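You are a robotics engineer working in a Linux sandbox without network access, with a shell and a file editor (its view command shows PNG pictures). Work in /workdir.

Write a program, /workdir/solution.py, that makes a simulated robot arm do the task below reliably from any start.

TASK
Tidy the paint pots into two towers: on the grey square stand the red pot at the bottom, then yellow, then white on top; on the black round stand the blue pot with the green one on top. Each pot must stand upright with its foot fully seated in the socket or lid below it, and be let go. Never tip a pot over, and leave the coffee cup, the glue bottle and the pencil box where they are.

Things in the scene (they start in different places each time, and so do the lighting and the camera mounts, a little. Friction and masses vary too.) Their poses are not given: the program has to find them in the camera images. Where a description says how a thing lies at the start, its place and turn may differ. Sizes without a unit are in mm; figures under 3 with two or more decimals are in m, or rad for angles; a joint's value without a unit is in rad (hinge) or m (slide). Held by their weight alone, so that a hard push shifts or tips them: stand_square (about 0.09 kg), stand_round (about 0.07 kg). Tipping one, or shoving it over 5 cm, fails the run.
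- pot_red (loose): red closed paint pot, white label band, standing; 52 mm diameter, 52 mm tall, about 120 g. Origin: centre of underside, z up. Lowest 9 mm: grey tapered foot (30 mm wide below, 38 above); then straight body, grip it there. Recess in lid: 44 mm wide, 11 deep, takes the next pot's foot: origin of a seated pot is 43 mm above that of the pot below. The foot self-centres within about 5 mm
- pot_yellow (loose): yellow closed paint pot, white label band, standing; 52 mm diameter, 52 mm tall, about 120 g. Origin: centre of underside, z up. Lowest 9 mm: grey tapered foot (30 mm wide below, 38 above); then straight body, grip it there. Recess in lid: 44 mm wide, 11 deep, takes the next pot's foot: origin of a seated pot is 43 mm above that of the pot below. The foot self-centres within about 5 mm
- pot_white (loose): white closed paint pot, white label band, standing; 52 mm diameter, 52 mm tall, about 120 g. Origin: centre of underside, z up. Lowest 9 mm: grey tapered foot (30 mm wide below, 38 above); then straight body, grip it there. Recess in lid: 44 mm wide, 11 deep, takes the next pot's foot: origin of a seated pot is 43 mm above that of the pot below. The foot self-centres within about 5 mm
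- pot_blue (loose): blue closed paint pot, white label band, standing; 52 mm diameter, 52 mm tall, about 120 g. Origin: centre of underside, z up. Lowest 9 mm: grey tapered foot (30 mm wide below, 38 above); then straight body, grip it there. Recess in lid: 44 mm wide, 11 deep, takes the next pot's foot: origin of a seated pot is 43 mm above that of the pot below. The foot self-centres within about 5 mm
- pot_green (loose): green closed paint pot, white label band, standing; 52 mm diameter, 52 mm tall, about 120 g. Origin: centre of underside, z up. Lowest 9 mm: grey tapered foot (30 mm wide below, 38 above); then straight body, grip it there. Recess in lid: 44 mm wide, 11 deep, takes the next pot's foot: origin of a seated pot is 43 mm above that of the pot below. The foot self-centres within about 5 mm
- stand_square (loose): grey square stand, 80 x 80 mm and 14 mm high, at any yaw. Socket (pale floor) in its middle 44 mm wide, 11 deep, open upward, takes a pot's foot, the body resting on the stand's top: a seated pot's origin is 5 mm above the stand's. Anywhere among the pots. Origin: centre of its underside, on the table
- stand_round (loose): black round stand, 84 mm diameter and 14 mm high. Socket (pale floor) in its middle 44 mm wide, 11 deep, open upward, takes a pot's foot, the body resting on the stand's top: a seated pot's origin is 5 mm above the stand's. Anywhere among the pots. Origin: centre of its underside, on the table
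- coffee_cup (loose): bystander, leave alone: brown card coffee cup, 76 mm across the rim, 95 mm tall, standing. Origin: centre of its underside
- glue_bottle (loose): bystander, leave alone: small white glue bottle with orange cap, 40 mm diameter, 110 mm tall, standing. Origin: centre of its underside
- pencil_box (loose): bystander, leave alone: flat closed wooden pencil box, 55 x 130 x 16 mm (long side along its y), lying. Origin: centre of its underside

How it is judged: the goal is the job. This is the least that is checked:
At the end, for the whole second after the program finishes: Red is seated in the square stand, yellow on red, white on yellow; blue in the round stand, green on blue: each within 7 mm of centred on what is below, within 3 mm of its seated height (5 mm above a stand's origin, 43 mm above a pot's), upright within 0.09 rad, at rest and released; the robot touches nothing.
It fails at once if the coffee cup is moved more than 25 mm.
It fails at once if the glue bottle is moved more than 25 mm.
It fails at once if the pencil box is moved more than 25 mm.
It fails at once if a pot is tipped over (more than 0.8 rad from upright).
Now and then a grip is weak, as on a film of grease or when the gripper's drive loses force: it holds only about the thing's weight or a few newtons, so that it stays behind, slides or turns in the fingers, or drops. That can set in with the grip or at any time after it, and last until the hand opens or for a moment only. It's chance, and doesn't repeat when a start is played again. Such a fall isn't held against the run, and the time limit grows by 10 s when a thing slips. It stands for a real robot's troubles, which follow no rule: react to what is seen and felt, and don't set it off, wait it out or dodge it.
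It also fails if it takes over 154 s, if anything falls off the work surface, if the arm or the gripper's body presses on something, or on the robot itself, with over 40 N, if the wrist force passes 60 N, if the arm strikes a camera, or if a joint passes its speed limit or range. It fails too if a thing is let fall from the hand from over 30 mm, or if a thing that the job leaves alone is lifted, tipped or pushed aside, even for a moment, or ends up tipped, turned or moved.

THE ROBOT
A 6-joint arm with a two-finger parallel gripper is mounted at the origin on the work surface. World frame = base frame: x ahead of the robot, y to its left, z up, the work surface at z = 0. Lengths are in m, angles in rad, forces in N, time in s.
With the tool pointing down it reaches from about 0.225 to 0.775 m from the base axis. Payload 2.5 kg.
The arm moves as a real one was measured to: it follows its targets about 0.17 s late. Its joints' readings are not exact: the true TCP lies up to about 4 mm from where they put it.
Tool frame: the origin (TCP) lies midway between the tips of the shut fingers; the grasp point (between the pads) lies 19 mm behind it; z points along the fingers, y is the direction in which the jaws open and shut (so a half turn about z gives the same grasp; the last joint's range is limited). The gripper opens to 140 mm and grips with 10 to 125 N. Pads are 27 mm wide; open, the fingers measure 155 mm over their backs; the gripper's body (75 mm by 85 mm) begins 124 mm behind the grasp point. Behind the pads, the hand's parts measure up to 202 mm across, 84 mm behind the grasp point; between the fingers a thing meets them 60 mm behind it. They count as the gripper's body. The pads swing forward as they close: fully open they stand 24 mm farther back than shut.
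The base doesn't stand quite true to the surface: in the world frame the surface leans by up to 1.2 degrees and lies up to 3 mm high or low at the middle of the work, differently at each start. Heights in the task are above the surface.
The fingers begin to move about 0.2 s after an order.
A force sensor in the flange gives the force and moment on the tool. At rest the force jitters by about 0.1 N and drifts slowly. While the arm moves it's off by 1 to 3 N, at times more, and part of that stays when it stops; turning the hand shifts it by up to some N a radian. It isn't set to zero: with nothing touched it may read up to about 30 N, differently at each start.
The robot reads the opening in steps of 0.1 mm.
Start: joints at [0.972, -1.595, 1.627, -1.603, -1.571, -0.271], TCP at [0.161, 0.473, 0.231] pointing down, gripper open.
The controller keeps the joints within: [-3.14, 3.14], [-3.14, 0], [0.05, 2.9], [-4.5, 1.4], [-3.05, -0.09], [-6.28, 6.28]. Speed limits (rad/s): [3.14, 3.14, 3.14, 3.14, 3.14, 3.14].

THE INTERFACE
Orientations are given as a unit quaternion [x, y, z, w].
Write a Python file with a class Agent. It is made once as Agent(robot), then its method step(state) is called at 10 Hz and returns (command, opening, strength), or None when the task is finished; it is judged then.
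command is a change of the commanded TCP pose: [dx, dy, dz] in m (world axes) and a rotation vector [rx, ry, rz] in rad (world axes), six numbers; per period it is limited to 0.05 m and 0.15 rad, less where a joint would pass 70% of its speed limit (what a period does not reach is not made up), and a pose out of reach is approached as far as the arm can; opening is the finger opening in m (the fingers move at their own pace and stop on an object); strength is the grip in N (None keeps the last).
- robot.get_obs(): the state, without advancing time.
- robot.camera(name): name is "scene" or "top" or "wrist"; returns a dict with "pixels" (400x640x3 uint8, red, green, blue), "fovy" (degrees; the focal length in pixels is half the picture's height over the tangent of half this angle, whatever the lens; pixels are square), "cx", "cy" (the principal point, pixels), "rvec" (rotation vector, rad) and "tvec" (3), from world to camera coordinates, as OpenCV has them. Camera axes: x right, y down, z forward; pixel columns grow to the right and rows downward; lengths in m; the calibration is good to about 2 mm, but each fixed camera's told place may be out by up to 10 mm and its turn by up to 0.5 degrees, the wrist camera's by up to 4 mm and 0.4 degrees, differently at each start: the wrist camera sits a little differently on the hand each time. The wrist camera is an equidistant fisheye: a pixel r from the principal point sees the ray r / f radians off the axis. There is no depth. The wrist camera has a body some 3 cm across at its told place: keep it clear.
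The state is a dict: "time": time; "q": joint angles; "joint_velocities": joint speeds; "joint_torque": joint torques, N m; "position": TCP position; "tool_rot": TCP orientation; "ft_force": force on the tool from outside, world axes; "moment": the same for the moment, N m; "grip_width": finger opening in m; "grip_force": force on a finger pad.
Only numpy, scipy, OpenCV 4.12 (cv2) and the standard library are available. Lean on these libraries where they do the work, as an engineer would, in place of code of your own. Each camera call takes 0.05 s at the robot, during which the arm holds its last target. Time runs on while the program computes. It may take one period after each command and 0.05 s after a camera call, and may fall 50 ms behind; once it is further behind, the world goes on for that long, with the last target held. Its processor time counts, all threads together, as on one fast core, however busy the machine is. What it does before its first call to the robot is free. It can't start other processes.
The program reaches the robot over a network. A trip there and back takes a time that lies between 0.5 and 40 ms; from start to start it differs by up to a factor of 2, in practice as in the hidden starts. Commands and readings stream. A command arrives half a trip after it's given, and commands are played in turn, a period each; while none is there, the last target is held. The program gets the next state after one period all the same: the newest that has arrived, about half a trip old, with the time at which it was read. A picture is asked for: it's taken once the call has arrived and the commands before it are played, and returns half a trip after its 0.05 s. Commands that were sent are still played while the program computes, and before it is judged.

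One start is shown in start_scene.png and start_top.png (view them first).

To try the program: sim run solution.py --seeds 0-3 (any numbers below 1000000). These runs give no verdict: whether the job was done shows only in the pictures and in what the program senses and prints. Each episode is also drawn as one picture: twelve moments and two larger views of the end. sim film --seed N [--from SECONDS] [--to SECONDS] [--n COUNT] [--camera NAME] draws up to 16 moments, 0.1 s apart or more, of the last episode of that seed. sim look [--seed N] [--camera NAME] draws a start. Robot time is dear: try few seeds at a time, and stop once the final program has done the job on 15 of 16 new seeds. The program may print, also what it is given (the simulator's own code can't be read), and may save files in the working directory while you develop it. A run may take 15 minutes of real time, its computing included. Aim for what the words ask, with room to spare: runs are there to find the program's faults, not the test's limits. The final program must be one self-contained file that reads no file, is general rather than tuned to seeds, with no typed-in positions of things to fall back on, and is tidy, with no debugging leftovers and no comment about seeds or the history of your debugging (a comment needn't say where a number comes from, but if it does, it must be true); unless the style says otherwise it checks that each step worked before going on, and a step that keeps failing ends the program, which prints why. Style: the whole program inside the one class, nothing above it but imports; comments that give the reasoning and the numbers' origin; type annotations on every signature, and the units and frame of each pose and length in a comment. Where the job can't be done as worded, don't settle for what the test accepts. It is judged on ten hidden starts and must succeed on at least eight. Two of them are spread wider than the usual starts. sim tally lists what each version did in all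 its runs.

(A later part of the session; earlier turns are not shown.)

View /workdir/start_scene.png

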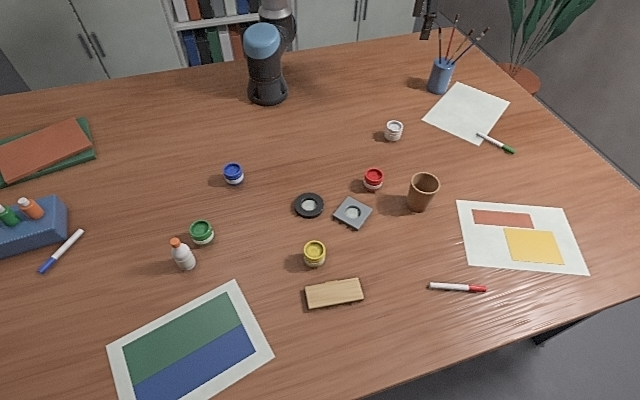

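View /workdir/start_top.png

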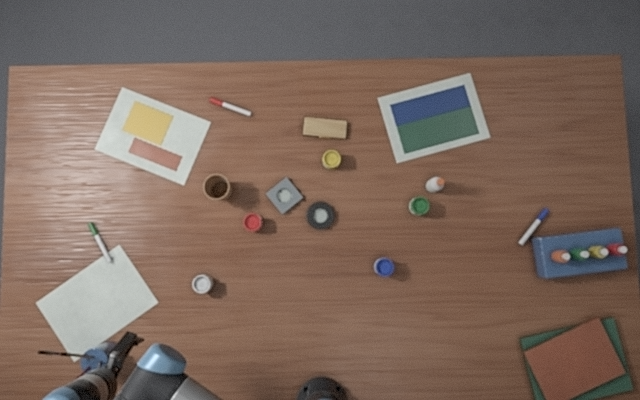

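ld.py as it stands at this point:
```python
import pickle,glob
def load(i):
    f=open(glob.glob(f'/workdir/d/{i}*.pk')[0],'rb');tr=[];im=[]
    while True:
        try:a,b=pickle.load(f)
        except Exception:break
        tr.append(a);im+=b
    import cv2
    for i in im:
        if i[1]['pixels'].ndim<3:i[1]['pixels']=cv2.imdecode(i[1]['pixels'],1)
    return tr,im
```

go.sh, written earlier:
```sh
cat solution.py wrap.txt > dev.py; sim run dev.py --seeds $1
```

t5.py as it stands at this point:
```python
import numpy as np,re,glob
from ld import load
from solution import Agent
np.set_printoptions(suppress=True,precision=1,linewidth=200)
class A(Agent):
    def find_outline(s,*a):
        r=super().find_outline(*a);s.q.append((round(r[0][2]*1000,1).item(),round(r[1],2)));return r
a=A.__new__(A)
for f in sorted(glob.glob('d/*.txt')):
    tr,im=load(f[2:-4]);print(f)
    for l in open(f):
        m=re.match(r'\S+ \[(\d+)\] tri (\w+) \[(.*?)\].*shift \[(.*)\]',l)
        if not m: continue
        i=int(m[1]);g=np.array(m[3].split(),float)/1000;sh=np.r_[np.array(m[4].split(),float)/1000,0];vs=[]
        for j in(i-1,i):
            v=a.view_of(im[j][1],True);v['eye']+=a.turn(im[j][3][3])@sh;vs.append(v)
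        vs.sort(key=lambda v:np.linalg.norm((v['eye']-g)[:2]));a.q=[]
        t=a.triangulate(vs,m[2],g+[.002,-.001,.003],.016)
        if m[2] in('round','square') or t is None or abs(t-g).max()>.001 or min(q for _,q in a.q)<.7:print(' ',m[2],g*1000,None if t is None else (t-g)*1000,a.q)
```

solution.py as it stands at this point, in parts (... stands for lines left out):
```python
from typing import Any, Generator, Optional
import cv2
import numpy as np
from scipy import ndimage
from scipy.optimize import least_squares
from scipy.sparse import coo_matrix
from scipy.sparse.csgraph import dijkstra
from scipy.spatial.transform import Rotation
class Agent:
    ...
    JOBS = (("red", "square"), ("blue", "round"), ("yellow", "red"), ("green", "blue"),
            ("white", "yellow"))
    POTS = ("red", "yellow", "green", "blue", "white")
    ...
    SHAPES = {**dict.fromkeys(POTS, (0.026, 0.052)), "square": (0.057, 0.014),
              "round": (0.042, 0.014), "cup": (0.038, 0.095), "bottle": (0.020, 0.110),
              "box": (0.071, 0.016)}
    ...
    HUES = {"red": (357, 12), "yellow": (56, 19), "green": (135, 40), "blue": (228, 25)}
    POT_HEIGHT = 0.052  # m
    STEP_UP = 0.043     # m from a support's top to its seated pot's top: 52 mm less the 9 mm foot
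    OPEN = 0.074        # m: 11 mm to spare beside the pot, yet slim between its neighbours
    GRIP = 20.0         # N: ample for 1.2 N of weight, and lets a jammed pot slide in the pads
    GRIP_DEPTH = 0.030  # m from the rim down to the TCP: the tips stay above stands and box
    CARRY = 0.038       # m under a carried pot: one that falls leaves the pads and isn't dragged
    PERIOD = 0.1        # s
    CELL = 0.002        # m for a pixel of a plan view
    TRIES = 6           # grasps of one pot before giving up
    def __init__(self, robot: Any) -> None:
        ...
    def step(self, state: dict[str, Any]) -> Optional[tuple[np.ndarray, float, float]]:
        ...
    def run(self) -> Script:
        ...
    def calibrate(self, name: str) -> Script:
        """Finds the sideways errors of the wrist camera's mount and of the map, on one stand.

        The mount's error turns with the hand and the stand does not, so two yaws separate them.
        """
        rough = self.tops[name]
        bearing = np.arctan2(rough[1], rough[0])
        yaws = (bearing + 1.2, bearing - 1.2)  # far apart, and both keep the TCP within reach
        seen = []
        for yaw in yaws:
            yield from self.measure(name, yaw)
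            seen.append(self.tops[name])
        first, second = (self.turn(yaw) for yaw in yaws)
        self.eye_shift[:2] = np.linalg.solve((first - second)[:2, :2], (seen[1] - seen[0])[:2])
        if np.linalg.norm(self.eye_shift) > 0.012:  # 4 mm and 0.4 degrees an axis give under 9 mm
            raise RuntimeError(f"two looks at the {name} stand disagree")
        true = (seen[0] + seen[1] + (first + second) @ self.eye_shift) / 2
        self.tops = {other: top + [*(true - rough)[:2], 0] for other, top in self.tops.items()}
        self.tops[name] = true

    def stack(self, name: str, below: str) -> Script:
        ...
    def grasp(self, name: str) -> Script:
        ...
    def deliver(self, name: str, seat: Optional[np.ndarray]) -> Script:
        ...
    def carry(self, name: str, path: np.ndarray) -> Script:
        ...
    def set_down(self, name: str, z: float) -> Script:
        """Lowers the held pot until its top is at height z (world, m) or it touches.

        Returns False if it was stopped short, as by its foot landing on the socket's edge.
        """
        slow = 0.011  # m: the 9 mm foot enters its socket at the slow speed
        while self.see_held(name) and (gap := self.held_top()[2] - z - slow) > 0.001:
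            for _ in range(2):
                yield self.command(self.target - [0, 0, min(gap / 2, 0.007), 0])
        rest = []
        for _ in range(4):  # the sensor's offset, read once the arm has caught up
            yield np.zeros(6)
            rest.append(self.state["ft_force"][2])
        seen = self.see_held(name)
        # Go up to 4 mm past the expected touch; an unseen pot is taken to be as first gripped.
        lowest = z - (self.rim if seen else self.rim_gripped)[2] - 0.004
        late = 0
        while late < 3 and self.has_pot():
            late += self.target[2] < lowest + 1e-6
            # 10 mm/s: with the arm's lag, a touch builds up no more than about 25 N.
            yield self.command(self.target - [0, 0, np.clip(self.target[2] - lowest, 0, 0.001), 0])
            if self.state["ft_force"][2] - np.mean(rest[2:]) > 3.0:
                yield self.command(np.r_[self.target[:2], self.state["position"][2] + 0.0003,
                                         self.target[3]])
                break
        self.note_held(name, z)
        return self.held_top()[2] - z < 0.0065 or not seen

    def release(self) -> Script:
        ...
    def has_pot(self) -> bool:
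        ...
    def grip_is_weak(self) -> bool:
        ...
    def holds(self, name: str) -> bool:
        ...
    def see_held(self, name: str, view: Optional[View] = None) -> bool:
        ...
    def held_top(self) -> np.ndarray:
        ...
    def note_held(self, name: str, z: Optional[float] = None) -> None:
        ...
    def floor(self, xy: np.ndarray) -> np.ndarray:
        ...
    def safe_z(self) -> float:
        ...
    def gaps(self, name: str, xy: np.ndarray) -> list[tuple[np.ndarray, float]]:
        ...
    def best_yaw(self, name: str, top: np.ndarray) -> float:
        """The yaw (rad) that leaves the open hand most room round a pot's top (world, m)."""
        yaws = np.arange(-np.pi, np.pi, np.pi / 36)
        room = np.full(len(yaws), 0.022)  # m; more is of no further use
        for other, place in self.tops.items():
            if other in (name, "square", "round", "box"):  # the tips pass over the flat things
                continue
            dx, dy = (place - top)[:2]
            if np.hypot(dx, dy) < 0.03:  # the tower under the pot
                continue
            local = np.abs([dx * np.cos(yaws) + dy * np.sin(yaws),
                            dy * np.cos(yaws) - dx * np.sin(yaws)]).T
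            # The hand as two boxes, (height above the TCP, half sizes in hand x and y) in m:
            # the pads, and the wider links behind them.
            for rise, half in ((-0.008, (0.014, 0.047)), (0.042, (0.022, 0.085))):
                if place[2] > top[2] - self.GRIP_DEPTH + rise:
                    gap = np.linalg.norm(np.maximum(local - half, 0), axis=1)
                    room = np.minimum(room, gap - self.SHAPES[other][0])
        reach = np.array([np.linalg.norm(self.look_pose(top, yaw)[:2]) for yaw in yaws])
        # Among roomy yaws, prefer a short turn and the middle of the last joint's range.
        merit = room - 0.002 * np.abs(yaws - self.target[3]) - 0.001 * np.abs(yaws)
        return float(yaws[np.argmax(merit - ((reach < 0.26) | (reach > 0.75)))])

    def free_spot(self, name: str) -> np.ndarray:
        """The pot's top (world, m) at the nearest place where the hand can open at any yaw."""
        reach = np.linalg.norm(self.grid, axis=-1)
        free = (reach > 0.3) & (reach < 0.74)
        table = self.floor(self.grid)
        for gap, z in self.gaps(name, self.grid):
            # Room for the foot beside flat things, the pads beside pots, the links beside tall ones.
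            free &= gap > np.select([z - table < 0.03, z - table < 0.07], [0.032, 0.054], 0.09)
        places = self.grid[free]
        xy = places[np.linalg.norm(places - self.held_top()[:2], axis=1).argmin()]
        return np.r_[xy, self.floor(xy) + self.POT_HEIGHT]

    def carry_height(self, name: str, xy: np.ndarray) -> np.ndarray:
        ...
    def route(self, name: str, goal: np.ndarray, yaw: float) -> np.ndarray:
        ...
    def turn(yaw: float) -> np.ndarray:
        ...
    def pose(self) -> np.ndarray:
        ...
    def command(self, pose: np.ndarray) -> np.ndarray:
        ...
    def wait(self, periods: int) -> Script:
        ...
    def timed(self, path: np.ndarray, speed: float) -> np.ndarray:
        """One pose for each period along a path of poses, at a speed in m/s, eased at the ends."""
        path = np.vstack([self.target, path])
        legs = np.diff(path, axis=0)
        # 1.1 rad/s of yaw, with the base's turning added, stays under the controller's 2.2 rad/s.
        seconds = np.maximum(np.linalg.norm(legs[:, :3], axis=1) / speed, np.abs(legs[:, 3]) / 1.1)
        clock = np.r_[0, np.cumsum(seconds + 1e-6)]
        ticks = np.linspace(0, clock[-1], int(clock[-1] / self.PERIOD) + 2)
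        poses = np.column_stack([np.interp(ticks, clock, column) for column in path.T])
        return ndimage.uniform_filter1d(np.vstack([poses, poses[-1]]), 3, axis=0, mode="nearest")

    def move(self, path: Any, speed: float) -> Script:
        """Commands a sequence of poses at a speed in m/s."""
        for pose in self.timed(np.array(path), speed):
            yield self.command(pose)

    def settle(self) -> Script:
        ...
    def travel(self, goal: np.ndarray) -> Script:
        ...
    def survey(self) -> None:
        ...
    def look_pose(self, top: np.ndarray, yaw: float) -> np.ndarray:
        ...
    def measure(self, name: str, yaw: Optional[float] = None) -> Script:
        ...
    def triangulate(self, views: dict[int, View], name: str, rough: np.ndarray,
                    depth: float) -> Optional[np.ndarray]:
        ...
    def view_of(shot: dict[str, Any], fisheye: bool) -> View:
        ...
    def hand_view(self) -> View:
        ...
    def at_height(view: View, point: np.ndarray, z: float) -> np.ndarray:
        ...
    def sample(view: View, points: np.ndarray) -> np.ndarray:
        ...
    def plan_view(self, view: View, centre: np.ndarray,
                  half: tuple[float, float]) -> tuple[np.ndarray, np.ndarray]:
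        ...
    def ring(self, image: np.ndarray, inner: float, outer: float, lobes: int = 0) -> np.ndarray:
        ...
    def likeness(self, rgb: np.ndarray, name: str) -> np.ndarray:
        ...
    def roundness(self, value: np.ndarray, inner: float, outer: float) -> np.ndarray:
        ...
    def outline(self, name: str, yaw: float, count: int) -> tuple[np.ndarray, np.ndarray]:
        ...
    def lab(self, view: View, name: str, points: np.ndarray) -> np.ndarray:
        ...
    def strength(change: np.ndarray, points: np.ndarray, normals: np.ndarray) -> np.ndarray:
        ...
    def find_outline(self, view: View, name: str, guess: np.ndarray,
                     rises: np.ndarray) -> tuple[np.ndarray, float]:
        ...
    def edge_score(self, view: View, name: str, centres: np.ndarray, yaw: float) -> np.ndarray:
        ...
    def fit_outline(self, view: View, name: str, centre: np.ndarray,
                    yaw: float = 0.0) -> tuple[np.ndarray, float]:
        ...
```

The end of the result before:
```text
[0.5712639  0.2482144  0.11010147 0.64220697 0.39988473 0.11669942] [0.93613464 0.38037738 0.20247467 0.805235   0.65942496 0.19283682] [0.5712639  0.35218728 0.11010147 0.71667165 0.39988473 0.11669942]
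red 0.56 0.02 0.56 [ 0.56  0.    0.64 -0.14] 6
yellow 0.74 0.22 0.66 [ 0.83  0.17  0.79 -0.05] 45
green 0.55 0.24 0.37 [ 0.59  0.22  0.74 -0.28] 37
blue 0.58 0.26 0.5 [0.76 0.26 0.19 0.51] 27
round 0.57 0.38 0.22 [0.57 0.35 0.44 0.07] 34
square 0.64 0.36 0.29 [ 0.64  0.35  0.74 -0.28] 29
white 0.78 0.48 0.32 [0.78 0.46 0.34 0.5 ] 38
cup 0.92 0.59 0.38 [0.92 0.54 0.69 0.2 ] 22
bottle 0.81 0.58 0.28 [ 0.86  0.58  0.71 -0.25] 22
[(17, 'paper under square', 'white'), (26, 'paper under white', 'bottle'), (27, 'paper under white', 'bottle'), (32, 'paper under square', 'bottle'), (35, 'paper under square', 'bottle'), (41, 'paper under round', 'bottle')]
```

```bash
cd /workdir; cp s2.py solution.py; sed -i 's/if score.max() < 0.3:/if score.max() < 0.25:/' solution.py; cat > t9.py <<'E'
import numpy as np,re,glob
from ld import load
from solution import Agent
a=Agent.__new__(Agent);S={}
for f in sorted(glob.glob('d/*.txt')):
    tr,im=load(f[2:-4])
    for l in open(f):
        m=re.match(r'\S+ \[(\d+)\] tri (\w+) \[(.*?)\].*shift \[(.*)\]',l)
        if not m: continue
        i=int(m[1]);g=np.array(m[3].split(),float)/1000;sh=np.r_[np.array(m[4].split(),float)/1000,0]
        v=min([a.view_of(im[j][1],True) for j in(i-1,i)],key=lambda v:np.linalg.norm((v['eye']-g)[:2]));v['eye']+=a.turn(im[i][3][3])@sh
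        p,rgb=a.plan_view(v,g+[.01,.01,.005],(.13,.13));s=np.where(np.linalg.norm(p-g,axis=-1)<.04,a.likeness(rgb,m[2]),-1)
        S.setdefault(m[2],[]).append((s.max(),1000*np.linalg.norm((p[s>s.max()-.04].mean(0)-g)[:2])))
for n,v in S.items():print(n,np.min(v,0).round(2),np.max(v,0).round(2))
E
python3 t9.py; mkdir -p old; mv d/2* old/; sh go.sh 7-10; cat > sm.sh <<'E'
for f in d/*.txt; do echo $f; grep -E 'False|None|OFF' $f | cut -c1-130; awk '/held/{q=$(NF-2); if(m==""||q<m)m=q}END{print "min held q",m}' $f; done
E
sh sm.sh
```

```text
square [0.74 0.  ] [0.77 0.7 ]
round [0.76 0.  ] [0.85 0.89]
red [0.78 0.  ] [0.92 1.  ]
blue [0.72 0.35] [0.99 2.24]
yellow [0.86 0.  ] [0.94 1.41]
green [0.71 0.35] [0.93 2.26]
white [0.56 0.  ] [0.76 0.89]
seed 7: ran (77.57 s, 0.44 s of it while the program computed)
  peaks (forces smoothed over 0.04 s; joint_speed as a share of its limit): {'wrist_N': 22.41, 'joint_speed': 0.37}
  printed:
    id 23346809_10996
    Done: every pot was seen seated.
seed 8: ran (78.5 s, 0.42 s of it while the program computed)
  peaks (forces smoothed over 0.04 s; joint_speed as a share of its limit): {'wrist_N': 13.72, 'joint_speed': 0.36}
  printed:
    id 23346961_10995
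    Done: every pot was seen seated.
seed 9: ran (81.34 s, 0.51 s of it while the program computed)
  peaks (forces smoothed over 0.04 s; joint_speed as a share of its limit): {'wrist_N': 17.71, 'joint_speed': 0.36}
  printed:
    id 23346993_11001
    Done: every pot was seen seated.
seed 10: ran (78.3 s, 0.47 s of it while the program computed)
  peaks (forces smoothed over 0.04 s; joint_speed as a share of its limit): {'wrist_N': 16.82, 'joint_speed': 0.37}
  printed:
    id 23347097_11003
    Done: every pot was seen seated.
seed 7 drawn, picture: /workdir/pics/film_13_7.png
seed 8 drawn, picture: /workdir/pics/film_13_8.png
seed 9 drawn, picture: /workdir/pics/film_13_9.png
seed 10 drawn, picture: /workdir/pics/film_13_10.png
4 run
d/23346809_10996.txt
22.1 [24] tri red [ 538.4 -111.6   56.5] [(50.8, 0.97), (53.1, 0.87)] OFF [-0.2  0.4 -0.5] shift [1.3 0. ]
34.8 [44] tri blue [ 418.6 -155.    54.1] [(51.3, 0.97), (54.4, 0.92)] OFF [-0.1  1.6  1.3] shift [1.3 0. ]
49.6 [69] tri yellow [ 537.9 -110.6   99.9] [(94.8, 1.0), (97.1, 1.0)] OFF [-0.5  1.   0.4] shift [1.3 0. ]
61.6 [88] tri green [ 418.6 -154.1   97.3] [(95.4, 0.97), (96.1, 1.0)] OFF [-0.   0.9  0.3] shift [1.3 0. ]
74.2 [106] tri white [ 537.7 -109.8  142.3] [(138.2, 0.96), (140.7, 1.0)] OFF [-0.2  0.8 -0.6] shift [1.3 0. ]
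76.2 [108] tri green [ 418.6 -154.    97.9] [(95.4, 0.97), (96.4, 0.97)] OFF [-0.   1.   0.8] shift [1.3 0. ]
min held q 0.59
d/23346961_10995.txt
22.9 [24] tri red [666.2 -95.5  56.3] [(52.0, 0.96), (52.6, 0.9)] OFF [-0.8 -0.2 -0.8] shift [1.4 0.5]
35.3 [41] tri blue [690.6 110.7  56.9] [(54.3, 0.93), (55.2, 0.95)] OFF [-0.9  0.1 -0.2] shift [1.4 0.5]
49.5 [62] tri yellow [665.2 -95.3 100. ] [(96.4, 1.0), (97.3, 1.0)] OFF [-1.   0.2  0.7] shift [1.4 0.5]
61.7 [78] tri green [689.7 110.9 100.1] [(98.9, 0.94), (98.1, 1.0)] OFF [-0.9  0.1  0.2] shift [1.4 0.5]
75.0 [99] tri white [663.8 -94.6 142.7] [(138.9, 0.94), (140.9, 1.0)] OFF [-1.3  0.7 -0.3] shift [1.4 0.5]
77.1 [101] tri green [689.5 111.  100.3] [(98.5, 0.94), (99.0, 0.97)] OFF [-1.1  0.3  0.3] shift [1.4 0.5]
min held q 0.6
d/23346993_11001.txt
22.8 [25] tri red [535.  278.5  55.4] [(50.7, 0.92), (52.2, 0.88)] OFF [ 0.1 -0.3 -1. ] shift [-0.7  2.7]
35.7 [43] tri blue [671.1  38.7  56. ] [(54.7, 0.96), (56.1, 0.83)] OFF [0.2 0.1 2.3] shift [-0.7  2.7]
51.5 [71] tri yellow [535.  278.3  99. ] [(95.4, 1.0), (96.5, 0.94)] OFF [-0.1 -0.2  0.6] shift [-0.7  2.7]
65.1 [90] tri green [671.1  38.5  99.5] [(98.2, 0.98), (97.2, 0.86)] OFF [ 0.1 -0.3  0.5] shift [-0.7  2.7]
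77.5 [106] tri white [534.6 278.4 142.1] [(138.3, 0.97), (138.5, 0.89)] OFF [-0.4  0.1  0.1] shift [-0.7  2.7]
80.0 [108] tri green [671.1  38.4  98.9] [(98.4, 0.99), (97.5, 0.93)] OFF [ 0.1 -0.3 -0. ] shift [-0.7  2.7]
min held q 0.56
d/23347097_11003.txt
21.5 [25] tri red [435.5 145.5  58.4] [(53.7, 0.96), (54.5, 0.85)] OFF [ 0.2  0.2 -0.4] shift [ 2.5 -2.4]
37.4 [52] tri blue [615.7 147.2  58.1] [(55.4, 0.92), (55.6, 0.97)] OFF [ 0.3 -0.1  1. ] shift [ 2.5 -2.4]
50.2 [72] tri yellow [435.6 145.2 102.4] [(98.4, 0.95), (99.0, 0.99)] OFF [ 0.1 -0.2  1. ] shift [ 2.5 -2.4]
61.2 [87] tri green [615.4 147.6 100.2] [(98.8, 0.9), (98.5, 0.99)] OFF [-0.3  0.4 -0.9] shift [ 2.5 -2.4]
74.7 [109] tri white [435.5 144.9 145.7] [(141.8, 0.91), (142.7, 1.0)] OFF [-0.1 -0.4  0.3] shift [ 2.5 -2.4]
77.0 [111] tri green [615.5 147.7 100.6] [(98.6, 0.93), (98.4, 0.97)] OFF [-0.2  0.5 -0.5] shift [ 2.5 -2.4]
min held q 0.73
```

```bash
cd /workdir; mv d/2* old/; cat > inj.txt <<'E'

_Dev = Agent
class Agent(_Dev):
    _done = None
    def once(s, k):
        s._done = s._done or set()
        if k in s._done: return False
        s._done.add(k); s.log('INJECT', k); return True
    def deliver(s, name, seat):
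        s._seat = seat
        if name == 'yellow' and s.once('miss'): seat = seat + [0.012, 0, 0]
        if name == 'blue' and s.once('miss2'): seat = seat + [0.0, 0.0055, 0]
        yield from super().deliver(name, seat)
    _seat = None
    def holds(s, name):
        r = super().holds(name)
        if s._seat is not None:
            d = np.linalg.norm((s._seat - s.target[:3])[:2])
            if name == 'white' and d < 0.045 and s.once('near'): return False
            if name == 'green' and d < 0.085 and s.target[2] > 0.06 and s.once('mid'): return False
        return r
E
cat solution.py wrap.txt inj.txt > dev.py; sim run dev.py --seeds 7; grep -v held d/*.txt | cut -c1-120
```

```text
seed 7: ran (119.6 s, 0.54 s of it while the program computed)
  peaks (forces smoothed over 0.04 s; joint_speed as a share of its limit): {'wrist_N': 23.52, 'joint_speed': 0.43}
  printed:
    id 23692640_6209
    The blue pot is not seated yet; trying again.
    The yellow pot is not seated yet; trying again.
    The green pot slips on the way.
    The green pot is not seated yet; trying again.
    The white pot slips on the way.
    Done: every pot was seen seated.
seed 7 drawn, picture: /workdir/pics/film_14_7.png
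1 run
4.3 [3] tri round [ 417.9 -157.6    9.6] [(8.4, 1.0), (7.9, 0.97)]  shift [0. 0.]
8.1 [5] tri round [ 418.8 -155.3   10.2] [(8.3, 1.0), (8.9, 0.94)]  shift [0. 0.]
10.2 [7] tri square [ 538.6 -112.    14.2] [(17.9, 1.0), (20.2, 1.0)]  shift [ 1.3 -0. ]
12.3 [9] tri red [ 555.8 -255.8   49. ] [(44.1, 0.96), (46.9, 0.92)]  shift [ 1.3 -0. ]
17.2 [18] carry red True 20.1 [ 538. -112.   59.]
17.2 [18] down red
19.7 [22] touch red True gap -0.5 F [-4.7 -6.2 11.1]
22.1 [24] tri red [ 538.3 -111.5   56.4] [(50.8, 0.96), (52.9, 0.9)] OFF [-0.2  0.5 -0.8] shift [ 1.3 -0. ]
24.2 [26] tri blue [486.7 114.1  55.4] [(52.6, 0.89), (54.4, 0.92)]  shift [ 1.3 -0. ]
27.6 [28] INJECT miss2
30.2 [38] carry blue True 20.0 [ 418. -149.   57.]
30.2 [38] down blue
31.5 [42] touch blue False gap 11.5 F [-5.9 -9.7 15. ]
32.4 [42] down blue
34.6 [46] touch blue True gap 2.0 F [-5.7 -5.4 17.9]
37.1 [48] tri blue [369.7 -98.5  49.4] [(47.6, 0.91), (49.0, 0.93)]  shift [ 1.3 -0. ]
39.5 [50] tri round [ 418.7 -156.3   11.7] [(6.7, 0.97), (7.9, 0.97)]  shift [ 1.3 -0. ]
44.3 [57] carry blue True 20.0 [ 417. -156.   57.]
44.3 [57] down blue
46.9 [61] touch blue True gap -0.3 F [-5.6 -4.8 22.8]
49.3 [63] tri blue [ 418.7 -155.7   54.3] [(51.4, 0.92), (53.0, 0.87)] OFF [-0.   0.6 -0.5] shift [ 1.3 -0. ]
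52.4 [65] tri yellow [407.5 354.1  58.9] [(53.4, 0.97), (54.4, 0.98)]  shift [ 1.3 -0. ]
55.8 [67] INJECT miss
60.9 [87] carry yellow True 20.0 [ 550. -111.   92.]
60.9 [87] down yellow
62.1 [90] touch yellow False gap 10.1 F [-0.3 -6.3 13.5]
63.1 [90] down yellow
65.4 [94] touch yellow True gap 1.5 F [-3.3 -7.1 12.6]
67.9 [96] tri yellow [ 619.  -148.7   51.6] [(47.8, 1.0), (48.9, 1.0)]  shift [ 1.3 -0. ]
69.6 [98] tri red [ 538.5 -110.9   55.2] [(50.4, 0.99), (52.3, 0.86)] OFF [-0.1  1.2 -2. ] shift [ 1.3 -0. ]
74.9 [106] carry yellow True 20.0 [ 538. -111.   91.]
74.9 [106] down yellow
77.0 [109] touch yellow True gap 1.1 F [-3.8 -6.4 16.1]
79.3 [111] tri yellow [ 538.5 -110.5   99.5] [(94.7, 0.98), (96.2, 0.99)] OFF [-0.   0.3  1.3] shift [ 1.3 -0. ]
81.2 [113] tri green [547.2   1.9  52.9] [(50.1, 0.94), (51.5, 0.97)]  shift [ 1.3 -0. ]
86.5 [122] INJECT mid
86.5 [122] carry green False 20.0 [414. -73.  81.]
86.9 [122] down green
90.1 [129] touch green True gap -0.1 F [-5.2 -6.4 19.8]
92.5 [131] tri green [419.8 -69.4  50.2] [(47.4, 0.97), (49.2, 0.97)]  shift [ 1.3 -0. ]
94.5 [133] tri blue [ 418.6 -155.7   53.5] [(51.7, 0.92), (53.0, 0.9)] OFF [-0.1  0.7 -1.3] shift [ 1.3 -0. ]
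99.3 [140] carry green True 20.0 [ 418. -154.   88.]
99.3 [140] down green
101.4 [143] touch green True gap 0.8 F [-2.8 -5.8 13.5]
103.7 [145] tri green [ 418.5 -155.5   97.5] [(95.7, 0.97), (95.8, 0.92)] OFF [-0.1  0.2  1. ] shift [ 1.3 -0. ]
106.3 [147] tri white [605.1  78.7  55.5] [(52.0, 0.96), (53.3, 1.0)]  shift [ 1.3 -0. ]
111.5 [156] INJECT near
111.5 [156] carry white False 20.0 [556. -69. 132.]
111.9 [156] down white
114.1 [159] touch white True gap -0.1 F [-2.7 -7.4 10.5]
116.2 [161] tri white [ 537.8 -110.3  142.4] [(138.5, 0.91), (140.2, 0.97)] OFF [-0.7  0.2 -0.1] shift [ 1.3 -0. ]
118.2 [163] tri green [ 418.5 -155.1   97.2] [(95.4, 0.96), (95.6, 0.94)] OFF [-0.1  0.6  0.7] shift [ 1.3 -0. ]
```

```bash
cd /workdir; python3 - <<'E'
s=open('solution.py').read()
s=s.replace('''        while self.see_held(name) and (gap := self.held_top()[2] - z - slow) > 0.001:
            for _ in range(2):
''','''        deepest = z - self.GRIP_DEPTH  # the TCP's height, world, if the pot has not slid
        while self.see_held(name):
            gap = self.target[2] - max(z - self.rim[2], deepest) - slow
            if gap < 0.001:
                break
            for _ in range(2):
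''')
s=s.replace("lowest = z - (self.rim if seen else self.rim_gripped)[2] - 0.004","lowest = (max(z - self.rim[2], deepest) if seen else deepest) - 0.004")
s=s.replace("an axis give under 9 mm","an axis give about 9 mm")
s=s.replace("# 1.1 rad/s of yaw, with the base's turning added, stays under the controller's 2.2 rad/s.","# Yaw takes half of the controller's 2.2 rad/s; the last joint also undoes the base's turn.")
s=s.replace("def move(self, path: Any,","def move(self, path: ArrayLike,").replace("import numpy as np\n","import numpy as np\nfrom numpy.typing import ArrayLike\n")
s=s.replace("""            # the pads, and the wider links behind them.""","""            # the pads, and an estimate of the wider links behind them.""")
open('solution.py','w').write(s)
E
awk 'length>100{print FILENAME": "FNR}' solution.py; sed -n '/def survey/,/def look_pose/p;/def likeness/,/def outline/p' solution.py
```

```text
solution.py: 337
solution.py: 617
    def survey(self) -> None:
        """Maps every thing from the top camera, to within some 20 mm."""
        view = self.view_of(self.robot.camera("top"), False)
        points, rgb = self.plan_view(view, np.array([0.52, 0, self.POT_HEIGHT]), (0.40, 0.62))
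        reach = np.hypot(points[..., 0], points[..., 1])
        # Leave out the robot's own side, and the view's border, where no ring fits.
        taken = (points[..., 0] < 0.18) | (np.abs(points[..., 1]) > 0.56)
        # The most distinctive things go first, and their places are barred to the rest.
        for name in ("red", "yellow", "green", "blue", "round", "square", "white", "cup",
                     "bottle", "box"):
            radius, height = self.SHAPES[name]
            limit = 0.9 if name in ("cup", "bottle", "box") else 0.8  # these may be out of reach
            score = np.where(taken | (reach < 0.24) | (reach > limit), -1, self.likeness(rgb, name))
            place = points[np.unravel_index(score.argmax(), score.shape)]
            if score.max() < 0.25:
                if name == "box":  # it is lower than the hand or a carried pot ever passes
                    continue
                raise RuntimeError(f"the top camera does not show '{name}'")
            taken |= np.linalg.norm(points - place, axis=-1) < min(radius, 0.042) + 0.018
            # The bottle is found by its body, about half way up.
            seen_at = height / 2 if name == "bottle" else height
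            self.tops[name] = np.r_[self.at_height(view, place, seen_at)[:2], height]

    def look_pose(self, top: np.ndarray, yaw: float) -> np.ndarray:
    def likeness(self, rgb: np.ndarray, name: str) -> np.ndarray:
        """How well a thing fits at each pixel of a plan view; about 1 for a good fit.

        Its colour must fill a disc of its size and be absent round it, which rules out the
        sheets of paper and the pens. Neutral colours are judged against the wood, which fills
        most of the view, so that the light's strength and tint matter little.
        """
        hue, saturation, value = cv2.split(cv2.cvtColor(rgb, cv2.COLOR_RGB2HSV))
        ring = self.ring
        socket = 0.4 + 0.6 * self.roundness(value, 0.018, 0.029)  # every pot and stand has one
        if name in self.HUES:
            middle, tolerance = self.HUES[name]
            off = np.abs((hue - middle + 180) % 360 - 180) / tolerance
            paint = np.clip(3 * (1.15 - off), 0, 1) * np.clip(saturation / 0.15 - 1, 0, 1)
            return (ring(paint, 0, 0.025) - ring(paint, 0.030, 0.042)) * socket
        warmth = (rgb[..., 0] - rgb[..., 2]) / (value + 0.02)
        warmth /= np.percentile(warmth, 65)
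        light = value / np.median(value[warmth > 0.7])
        if name == "box":  # a yellower and mostly paler wood than the table's
            pine = (hue - np.median(hue)) / 8 + (light - 1) / 0.4 > 1
            pine &= (hue < 46) & (warmth > 0.6)
            return 1.8 * (ring(pine, 0, 0.06) - ring(pine, 0.075, 0.09))
        if name == "cup":  # brown like the table, so its rim has to tell
            brown = (warmth > 0.5) & (light < 1.1)
            return self.roundness(value, 0.031, 0.041) * ring(brown, 0, 0.028)
        neutral = np.clip((0.75 - np.abs(warmth)) / 0.35, 0, 1)
        neutral *= np.clip((0.42 - saturation) / 0.1, 0, 1)
        pale = neutral * np.clip((light - 0.6) / 0.25, 0, 1)
        if name == "bottle":
            return ring(pale, 0, 0.020) - 1.5 * ring(pale, 0.034, 0.044)
        if name == "white":
            return (ring(pale, 0, 0.025) ** 3 - 0.4 * ring(pale, 0.032, 0.044)) * socket
        stand = (ring(neutral, 0.028, 0.040) - 0.5 * ring(neutral, 0.058, 0.066)) * socket
        stand *= ring(neutral, 0, 0.02)
        # Shape and shade are judged at a stand's very middle, where its corners show best.
        stand *= stand > 0.93 * ndimage.maximum_filter(stand, 15)
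        # Glare can make black look grey, so corners count as well as lightness.
        corners = np.abs(ring(neutral, 0.043, 0.052, 4))
        dark = np.clip(1.6 - ring(light, 0.026, 0.038), 0, 1)
        if name == "square":
            return stand * np.clip(0.7 + 1.5 * corners, 0, 1)
        return stand * np.clip(1.1 - 2.5 * corners, 0.4, 1) * (0.2 + 0.8 * dark)

    def roundness(self, value: np.ndarray, inner: float, outer: float) -> np.ndarray:
        """How well the edges in a ring (radii in m) round each pixel run in a circle; about 0 to 1."""
        grey = cv2.GaussianBlur(np.log(value + 0.02), (0, 0), 1.0)
        slope = cv2.Sobel(grey, -1, 0, 1) + 1j * cv2.Sobel(grey, -1, 1, 0)
        edge = slope ** 2 / (np.abs(slope) ** 2 + 0.15 ** 2)  # squared, so that sign doesn't count
        return 1.25 * (self.ring(edge.real, inner, outer, 2).real
                       + self.ring(edge.imag, inner, outer, 2).imag)

    def outline(self, name: str, yaw: float, count: int) -> tuple[np.ndarray, np.ndarray]:
```

```bash
cd /workdir; python3 - <<'E'
s=open('solution.py').read()
s=s.replace("            # Room for the foot beside flat things, the pads beside pots, the links beside tall ones.","            # Room for the foot by flat things, for the pads by pots, for the links by tall ones.")
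s=s.replace('"""How well the edges in a ring (radii in m) round each pixel run in a circle; about 0 to 1."""','"""How well the edges in a ring (radii in m) round each pixel follow it; about 0 to 1."""')
s=s.replace('''        if name == "white":
''','''        if name == "white":  # cubed, as the bottle almost fills the same disc
''')
open('solution.py','w').write(s)
E
cat > t10.py <<'E'
import numpy as np,re,glob,pickle,cv2
from solution import Agent
for f in sorted(glob.glob('old/*.txt')):
    h=open(f[:-3]+'pk','rb');im=pickle.load(h)[1];shot=im[1][1];shot['pixels']=cv2.imdecode(shot['pixels'],1)
    class R:
        def camera(s,n):return shot
    a=Agent.__new__(Agent);a.robot=R();a.tops={};a.survey();M={}
    for l in open(f):
        m=re.match(r'\S+ \[(\d+)\] tri (\w+) \[(.*?)\]',l)
        if m:M.setdefault(m[2],[]).append(np.array(m[3].split(),float)[:2])
    k=list(M);M[k[0]][0]=np.mean(M[k[0]][:2],0);E=np.array([M[n][0]-a.tops[n][:2]*1000 for n in k])
    print(E[0].round(),np.linalg.norm(E-E[0],axis=1).round(1))
E
python3 t10.py; sim run solution.py --seeds 100-107
```

```text
[-2.  1.] [0.  4.8 6.3 6.4 4.4 9.8 1.2]
[2. 7.] [0.  2.7 3.6 3.1 4.3 3.3 1.5]
[ 1. 13.] [0.  4.1 2.1 1.6 3.9 0.5 1.5]
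[8. 2.] [0.  2.9 3.8 3.  3.1 1.8 4.9]
[-0.  7.] [0.  2.9 3.  1.4 2.6 0.6 1.1]
[-3. 10.] [0.  2.6 0.8 1.  5.8 2.  3.7]
[-15.  -2.] [0.  6.1 4.8 6.  9.2 7.8 1.6]
[-3. -0.] [0.  4.6 6.5 6.9 6.1 0.7 5.1]
seed 100: ran (78.71 s, 0.72 s of it while the program computed)
  peaks (forces smoothed over 0.04 s; joint_speed as a share of its limit): {'wrist_N': 30.22, 'joint_speed': 0.5}
  printed:
    Done: every pot was seen seated.
seed 101: ran (79.98 s, 0.73 s of it while the program computed)
  peaks (forces smoothed over 0.04 s; joint_speed as a share of its limit): {'wrist_N': 25.38, 'joint_speed': 0.39}
  printed:
    Done: every pot was seen seated.
seed 102: ran (79.48 s, 0.74 s of it while the program computed)
  peaks (forces smoothed over 0.04 s; joint_speed as a share of its limit): {'wrist_N': 19.87, 'joint_speed': 0.37}
  printed:
    Done: every pot was seen seated.
seed 103: ran (86.11 s, 0.97 s of it while the program computed)
  peaks (forces smoothed over 0.04 s; joint_speed as a share of its limit): {'wrist_N': 18.92, 'joint_speed': 0.36}
  printed:
    Done: every pot was seen seated.
seed 104: ran (80.06 s, 0.6 s of it while the program computed)
  peaks (forces smoothed over 0.04 s; joint_speed as a share of its limit): {'wrist_N': 22.39, 'joint_speed': 0.37}
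  printed:
    Done: every pot was seen seated.
seed 105: ran (79.85 s, 0.55 s of it while the program computed)
  peaks (forces smoothed over 0.04 s; joint_speed as a share of its limit): {'wrist_N': 17.72, 'joint_speed': 0.37}
  printed:
    Done: every pot was seen seated.
seed 106: ran (78.31 s, 0.62 s of it while the program computed)
  peaks (forces smoothed over 0.04 s; joint_speed as a share of its limit): {'wrist_N': 22.63, 'joint_speed': 0.43}
  printed:
    Done: every pot was seen seated.
seed 107: ran (85.94 s, 0.59 s of it while the program computed)
  peaks (forces smoothed over 0.04 s; joint_speed as a share of its limit): {'wrist_N': 16.76, 'joint_speed': 0.46}
  printed:
    The blue pot slips as it is lifted; putting it back.
    The blue pot is not seated yet; trying again.
    Done: every pot was seen seated.
seed 100 drawn, picture: /workdir/pics/film_22_100.png
seed 101 drawn, picture: /workdir/pics/film_22_101.png
seed 102 drawn, picture: /workdir/pics/film_22_102.png
seed 103 drawn, picture: /workdir/pics/film_22_103.png
seed 104 drawn, picture: /workdir/pics/film_22_104.png
seed 105 drawn, picture: /workdir/pics/film_22_105.png
seed 106 drawn, picture: /workdir/pics/film_22_106.png
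seed 107 drawn, picture: /workdir/pics/film_22_107.png
8 run
```

```bash
cd /workdir; sim run solution.py --seeds 108-115; python3 -c "
import cv2,numpy as np,glob
for k,r in enumerate((range(100,108),range(108,116))):
    T=[]
    for s in r:
        im=cv2.imread(glob.glob(f'pics/film_*_{s}.png')[0])
        a=cv2.resize(im[40:200,30:270],None,fx=2,fy=2,interpolation=cv2.INTER_CUBIC);b=cv2.resize(im[490:650,930:1170],None,fx=2,fy=2,interpolation=cv2.INTER_CUBIC)
        cv2.putText(a,str(s),(5,25),0,.8,(0,255,255),2)
        T.append(np.hstack([a,b]))
    cv2.imwrite(f'e{k}.png',np.vstack([np.hstack(T[i:i+2]) for i in range(0,8,2)]))"
```

View /workdir/e0.png

View /workdir/e1.png

```text
seed 108: ran (78.44 s, 0.34 s of it while the program computed)
  peaks (forces smoothed over 0.04 s; joint_speed as a share of its limit): {'wrist_N': 19.23, 'joint_speed': 0.37}
  printed:
    Done: every pot was seen seated.
seed 109: ran (82.38 s, 0.47 s of it while the program computed)
  peaks (forces smoothed over 0.04 s; joint_speed as a share of its limit): {'wrist_N': 19.73, 'joint_speed': 0.38}
  printed:
    Done: every pot was seen seated.
seed 110: ran (85.89 s, 0.45 s of it while the program computed)
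  peaks (forces smoothed over 0.04 s; joint_speed as a share of its limit): {'wrist_N': 26.26, 'joint_speed': 0.43}
  printed:
    The green pot slips as it is lifted; putting it back.
    The green pot is not seated yet; trying again.
    Done: every pot was seen seated.
seed 111: ran (79.18 s, 0.47 s of it while the program computed)
  peaks (forces smoothed over 0.04 s; joint_speed as a share of its limit): {'wrist_N': 24.31, 'joint_speed': 0.47}
  printed:
    Done: every pot was seen seated.
seed 112: ran (76.82 s, 0.52 s of it while the program computed)
  peaks (forces smoothed over 0.04 s; joint_speed as a share of its limit): {'wrist_N': 25.14, 'joint_speed': 0.46}
  printed:
    Done: every pot was seen seated.
seed 113: ran (81.15 s, 0.69 s of it while the program computed)
  peaks (forces smoothed over 0.04 s; joint_speed as a share of its limit): {'wrist_N': 26.86, 'joint_speed': 0.37}
  printed:
    Done: every pot was seen seated.
seed 114: ran (79.78 s, 0.57 s of it while the program computed)
  peaks (forces smoothed over 0.04 s; joint_speed as a share of its limit): {'wrist_N': 14.4, 'joint_speed': 0.37}
  printed:
    Done: every pot was seen seated.
seed 115: ran (83.73 s, 0.49 s of it while the program computed)
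  peaks (forces smoothed over 0.04 s; joint_speed as a share of its limit): {'wrist_N': 28.96, 'joint_speed': 0.42}
  printed:
    Done: every pot was seen seated.
seed 108 drawn, picture: /workdir/pics/film_30_108.png
seed 109 drawn, picture: /workdir/pics/film_30_109.png
seed 110 drawn, picture: /workdir/pics/film_30_110.png
seed 111 drawn, picture: /workdir/pics/film_30_111.png
seed 112 drawn, picture: /workdir/pics/film_30_112.png
seed 113 drawn, picture: /workdir/pics/film_30_113.png
seed 114 drawn, picture: /workdir/pics/film_30_114.png
seed 115 drawn, picture: /workdir/pics/film_30_115.png
8 run
```

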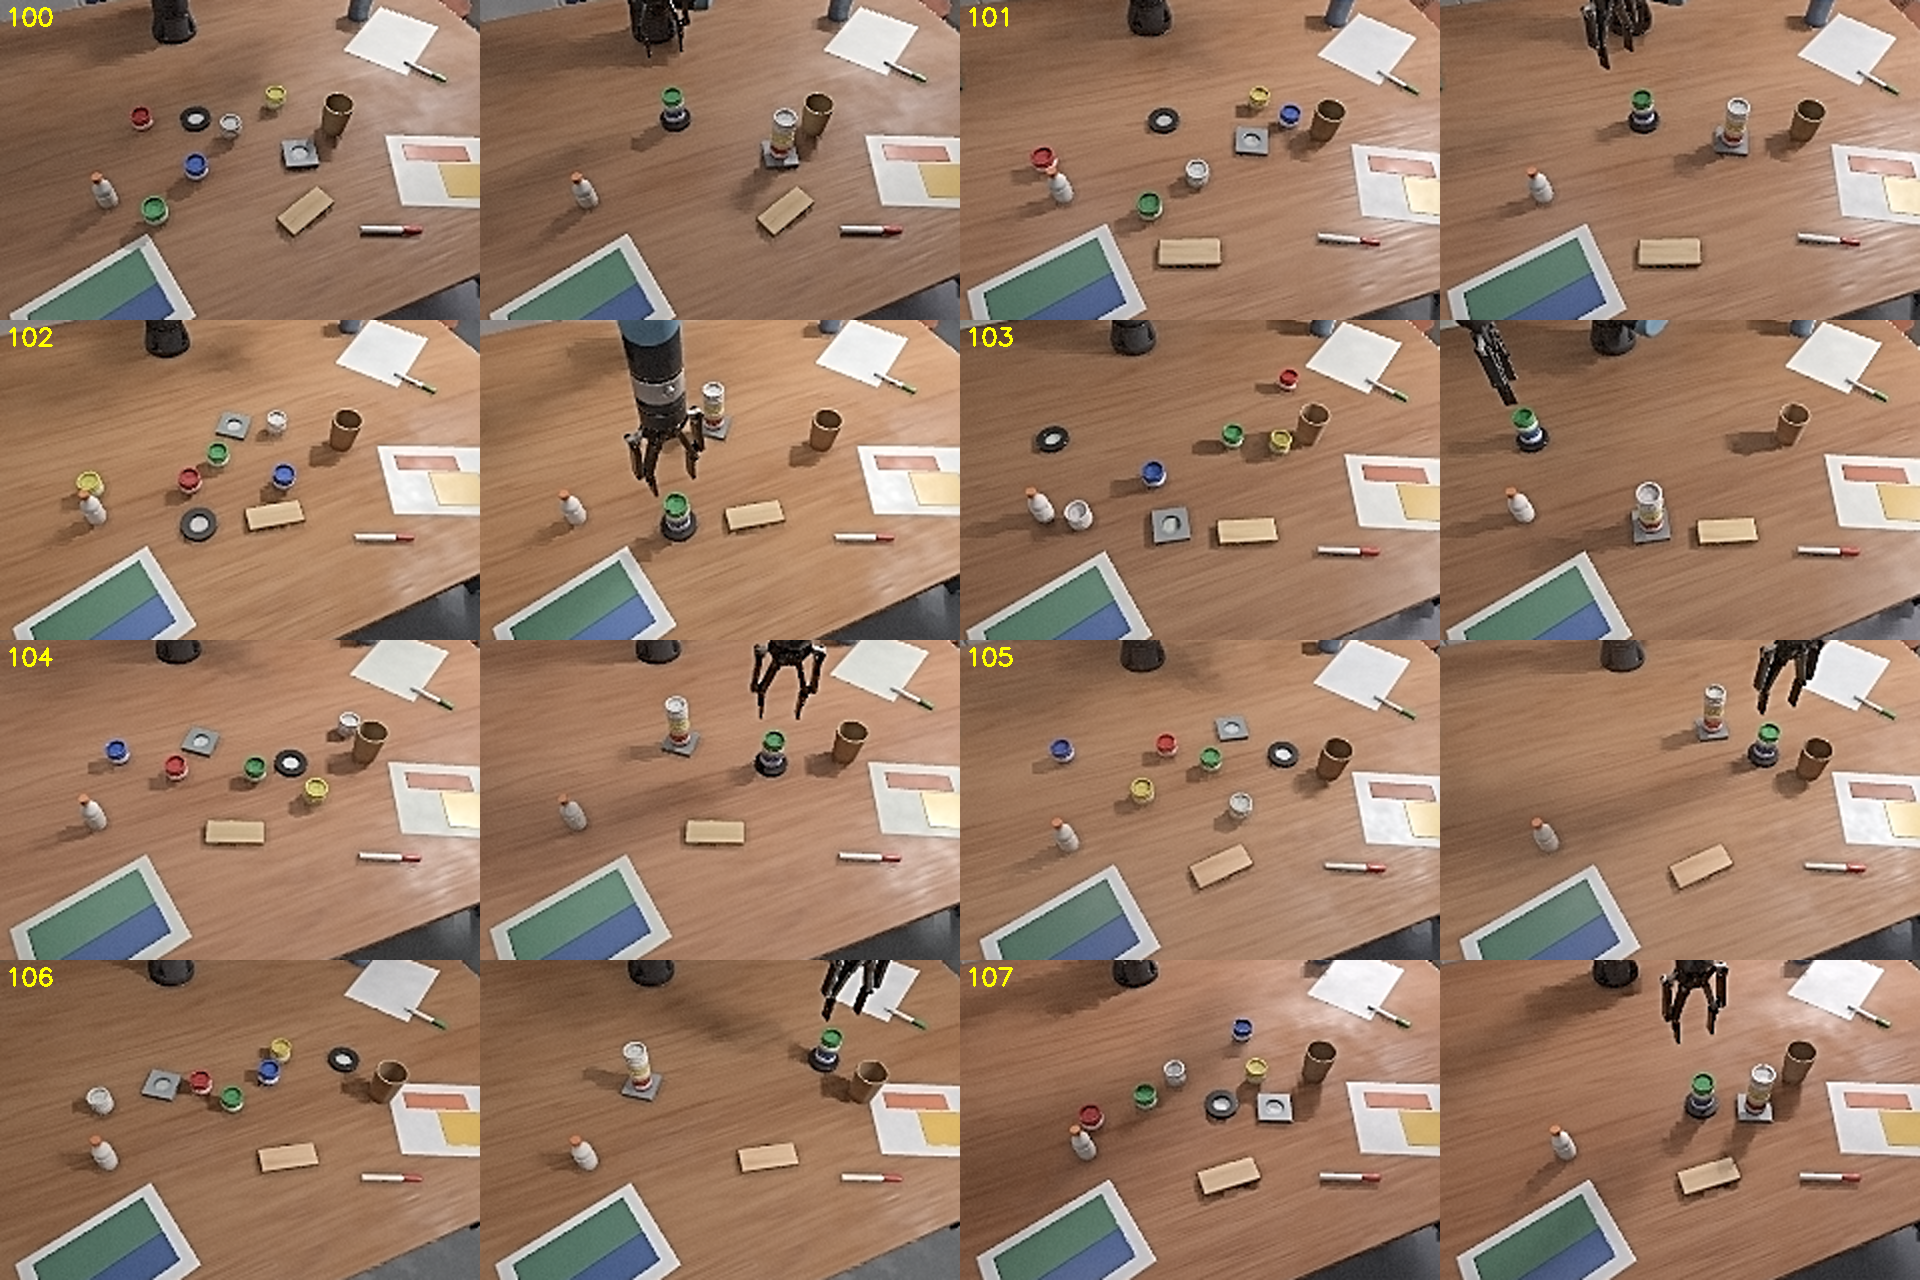

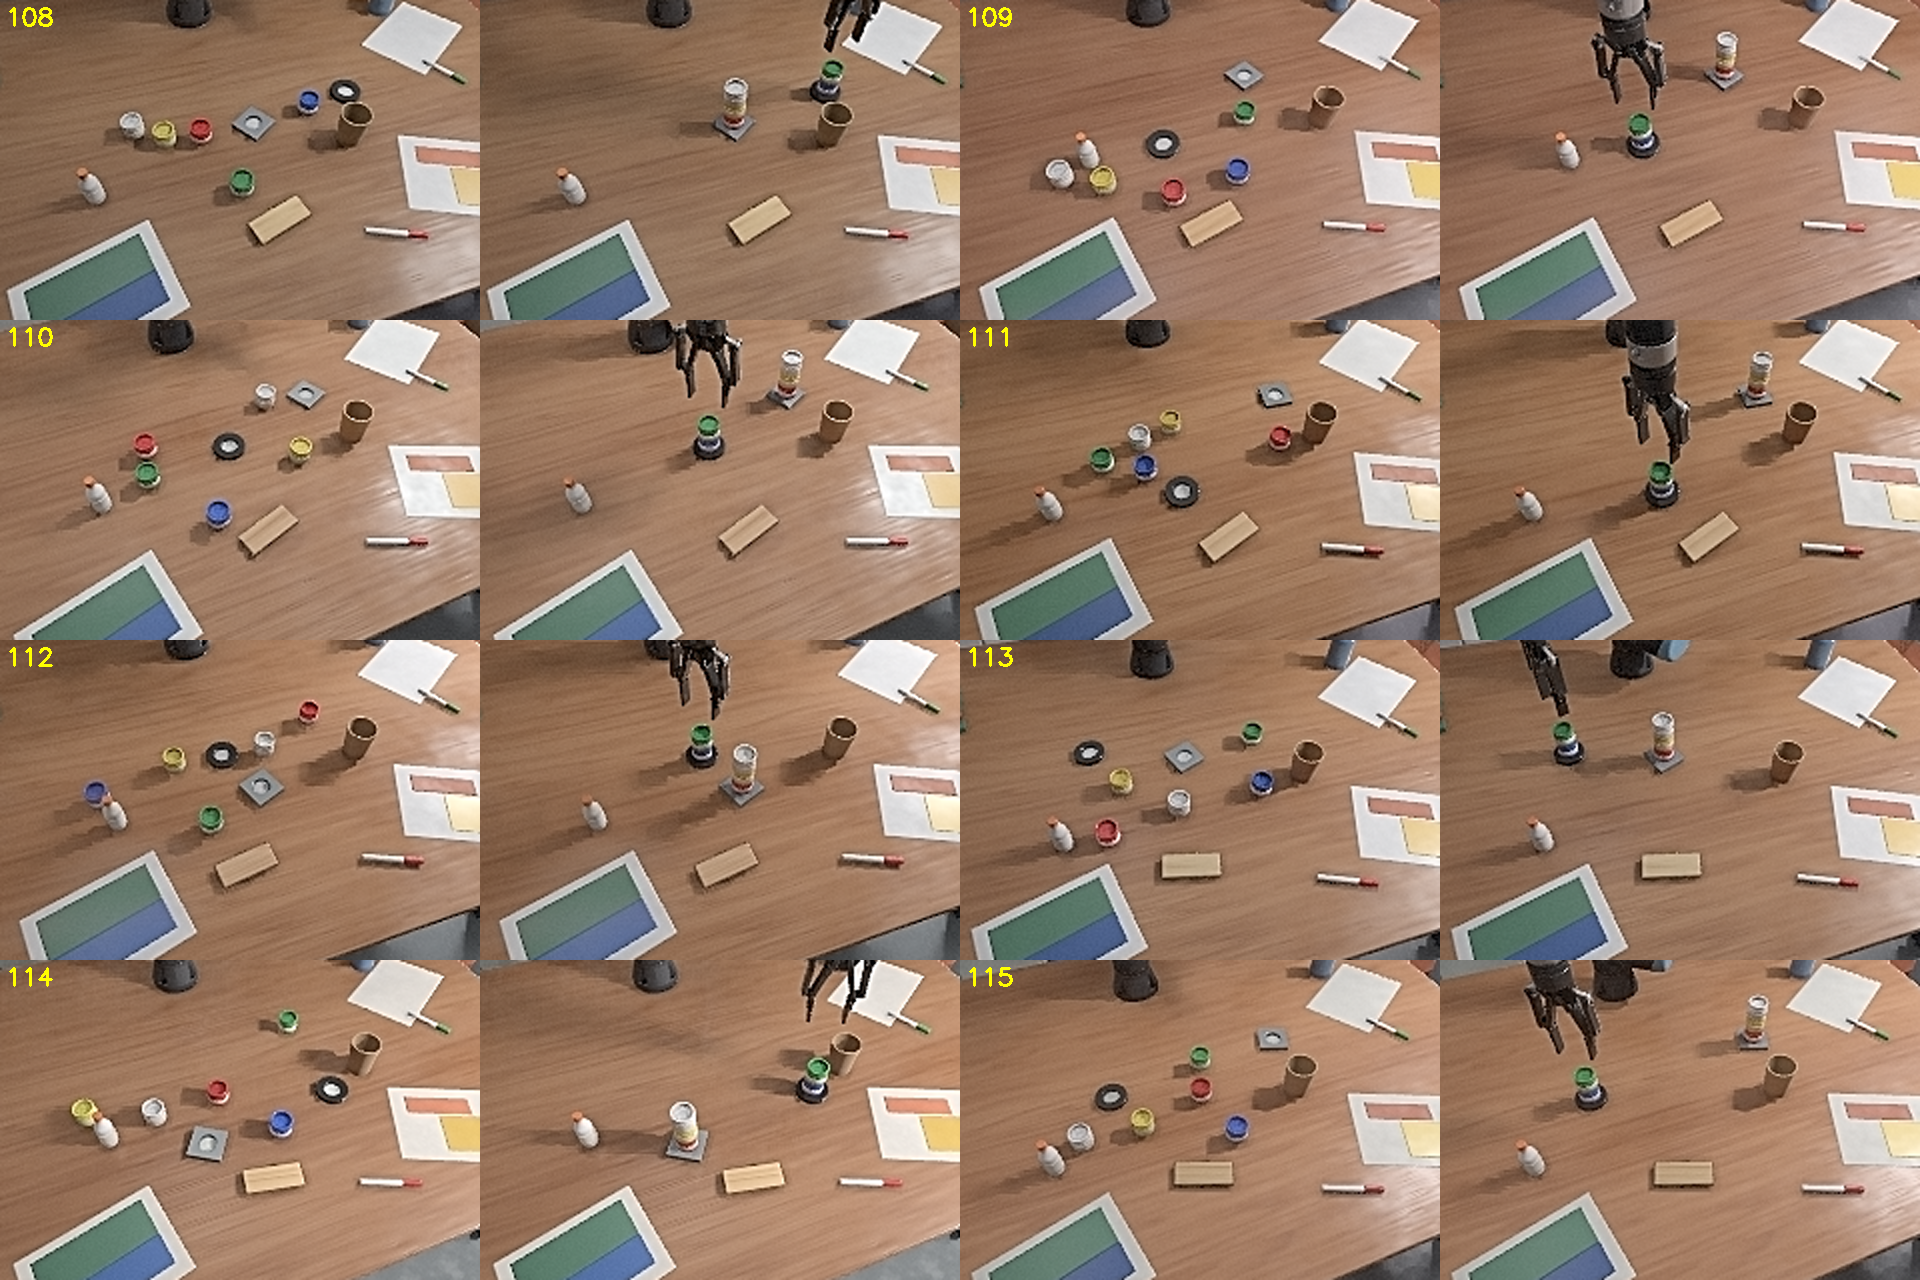

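```bash
cd /workdir; sim tally | tail -30; cp solution.py /tmp/tested.py; sed -i 's/a touch builds up no more than about 25 N/a touch builds up to about 30 N, half the limit/' solution.py; python3 -c "
import ast
a,b=(ast.parse(open(f).read()) for f in ('/tmp/tested.py','solution.py'));print('same code',ast.dump(a)==ast.dump(b),[type(n).__name__ for n in b.body])
print('unannotated',[f.name for f in ast.walk(b) if isinstance(f,ast.FunctionDef) and (f.returns is None or any(x.annotation is None and x.arg!='self' for x in f.args.args))])"; grep -n -i -E 'seed|debug|open\(' solution.py; rm -rf d old tops t*.py s2.py v0.py dev.py probe.py ld.py *.txt *.sh m.png e?.png __pycache__; ls
```

```text
version 1, probe.py: 2 runs, on seeds 1-2; peak wrist force 1 N, highest fall 0 mm, largest shift of a thing to be left alone 0 mm
version 2, dev.py: 1 runs, on seeds 1; peak wrist force 29 N, highest fall 0 mm, largest shift of a thing to be left alone 0 mm
version 3, dev.py: 2 runs, on seeds 1-2; peak wrist force 19 N, highest fall 0 mm, largest shift of a thing to be left alone 0 mm
version 4, dev.py: 4 runs, on seeds 3-6; peak wrist force 19 N, highest fall 1 mm, largest shift of a thing to be left alone 0 mm
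version 5, dev.py: 4 runs, on seeds 7-10; peak wrist force 22 N, highest fall 0 mm, largest shift of a thing to be left alone 0 mm
version 6, dev.py: 1 runs, on seeds 7; peak wrist force 24 N, highest fall 0 mm, largest shift of a thing to be left alone 0 mm
version 7, solution.py as it stands: 16 runs, on seeds 100-115; peak wrist force 30 N, highest fall 0 mm, largest shift of a thing to be left alone 0 mm
same code True ['ImportFrom', 'Import', 'Import', 'ImportFrom', 'ImportFrom', 'ImportFrom', 'ImportFrom', 'ImportFrom', 'ImportFrom', 'ClassDef']
unannotated []
pics
solution.py
start_scene.png
start_top.png
```

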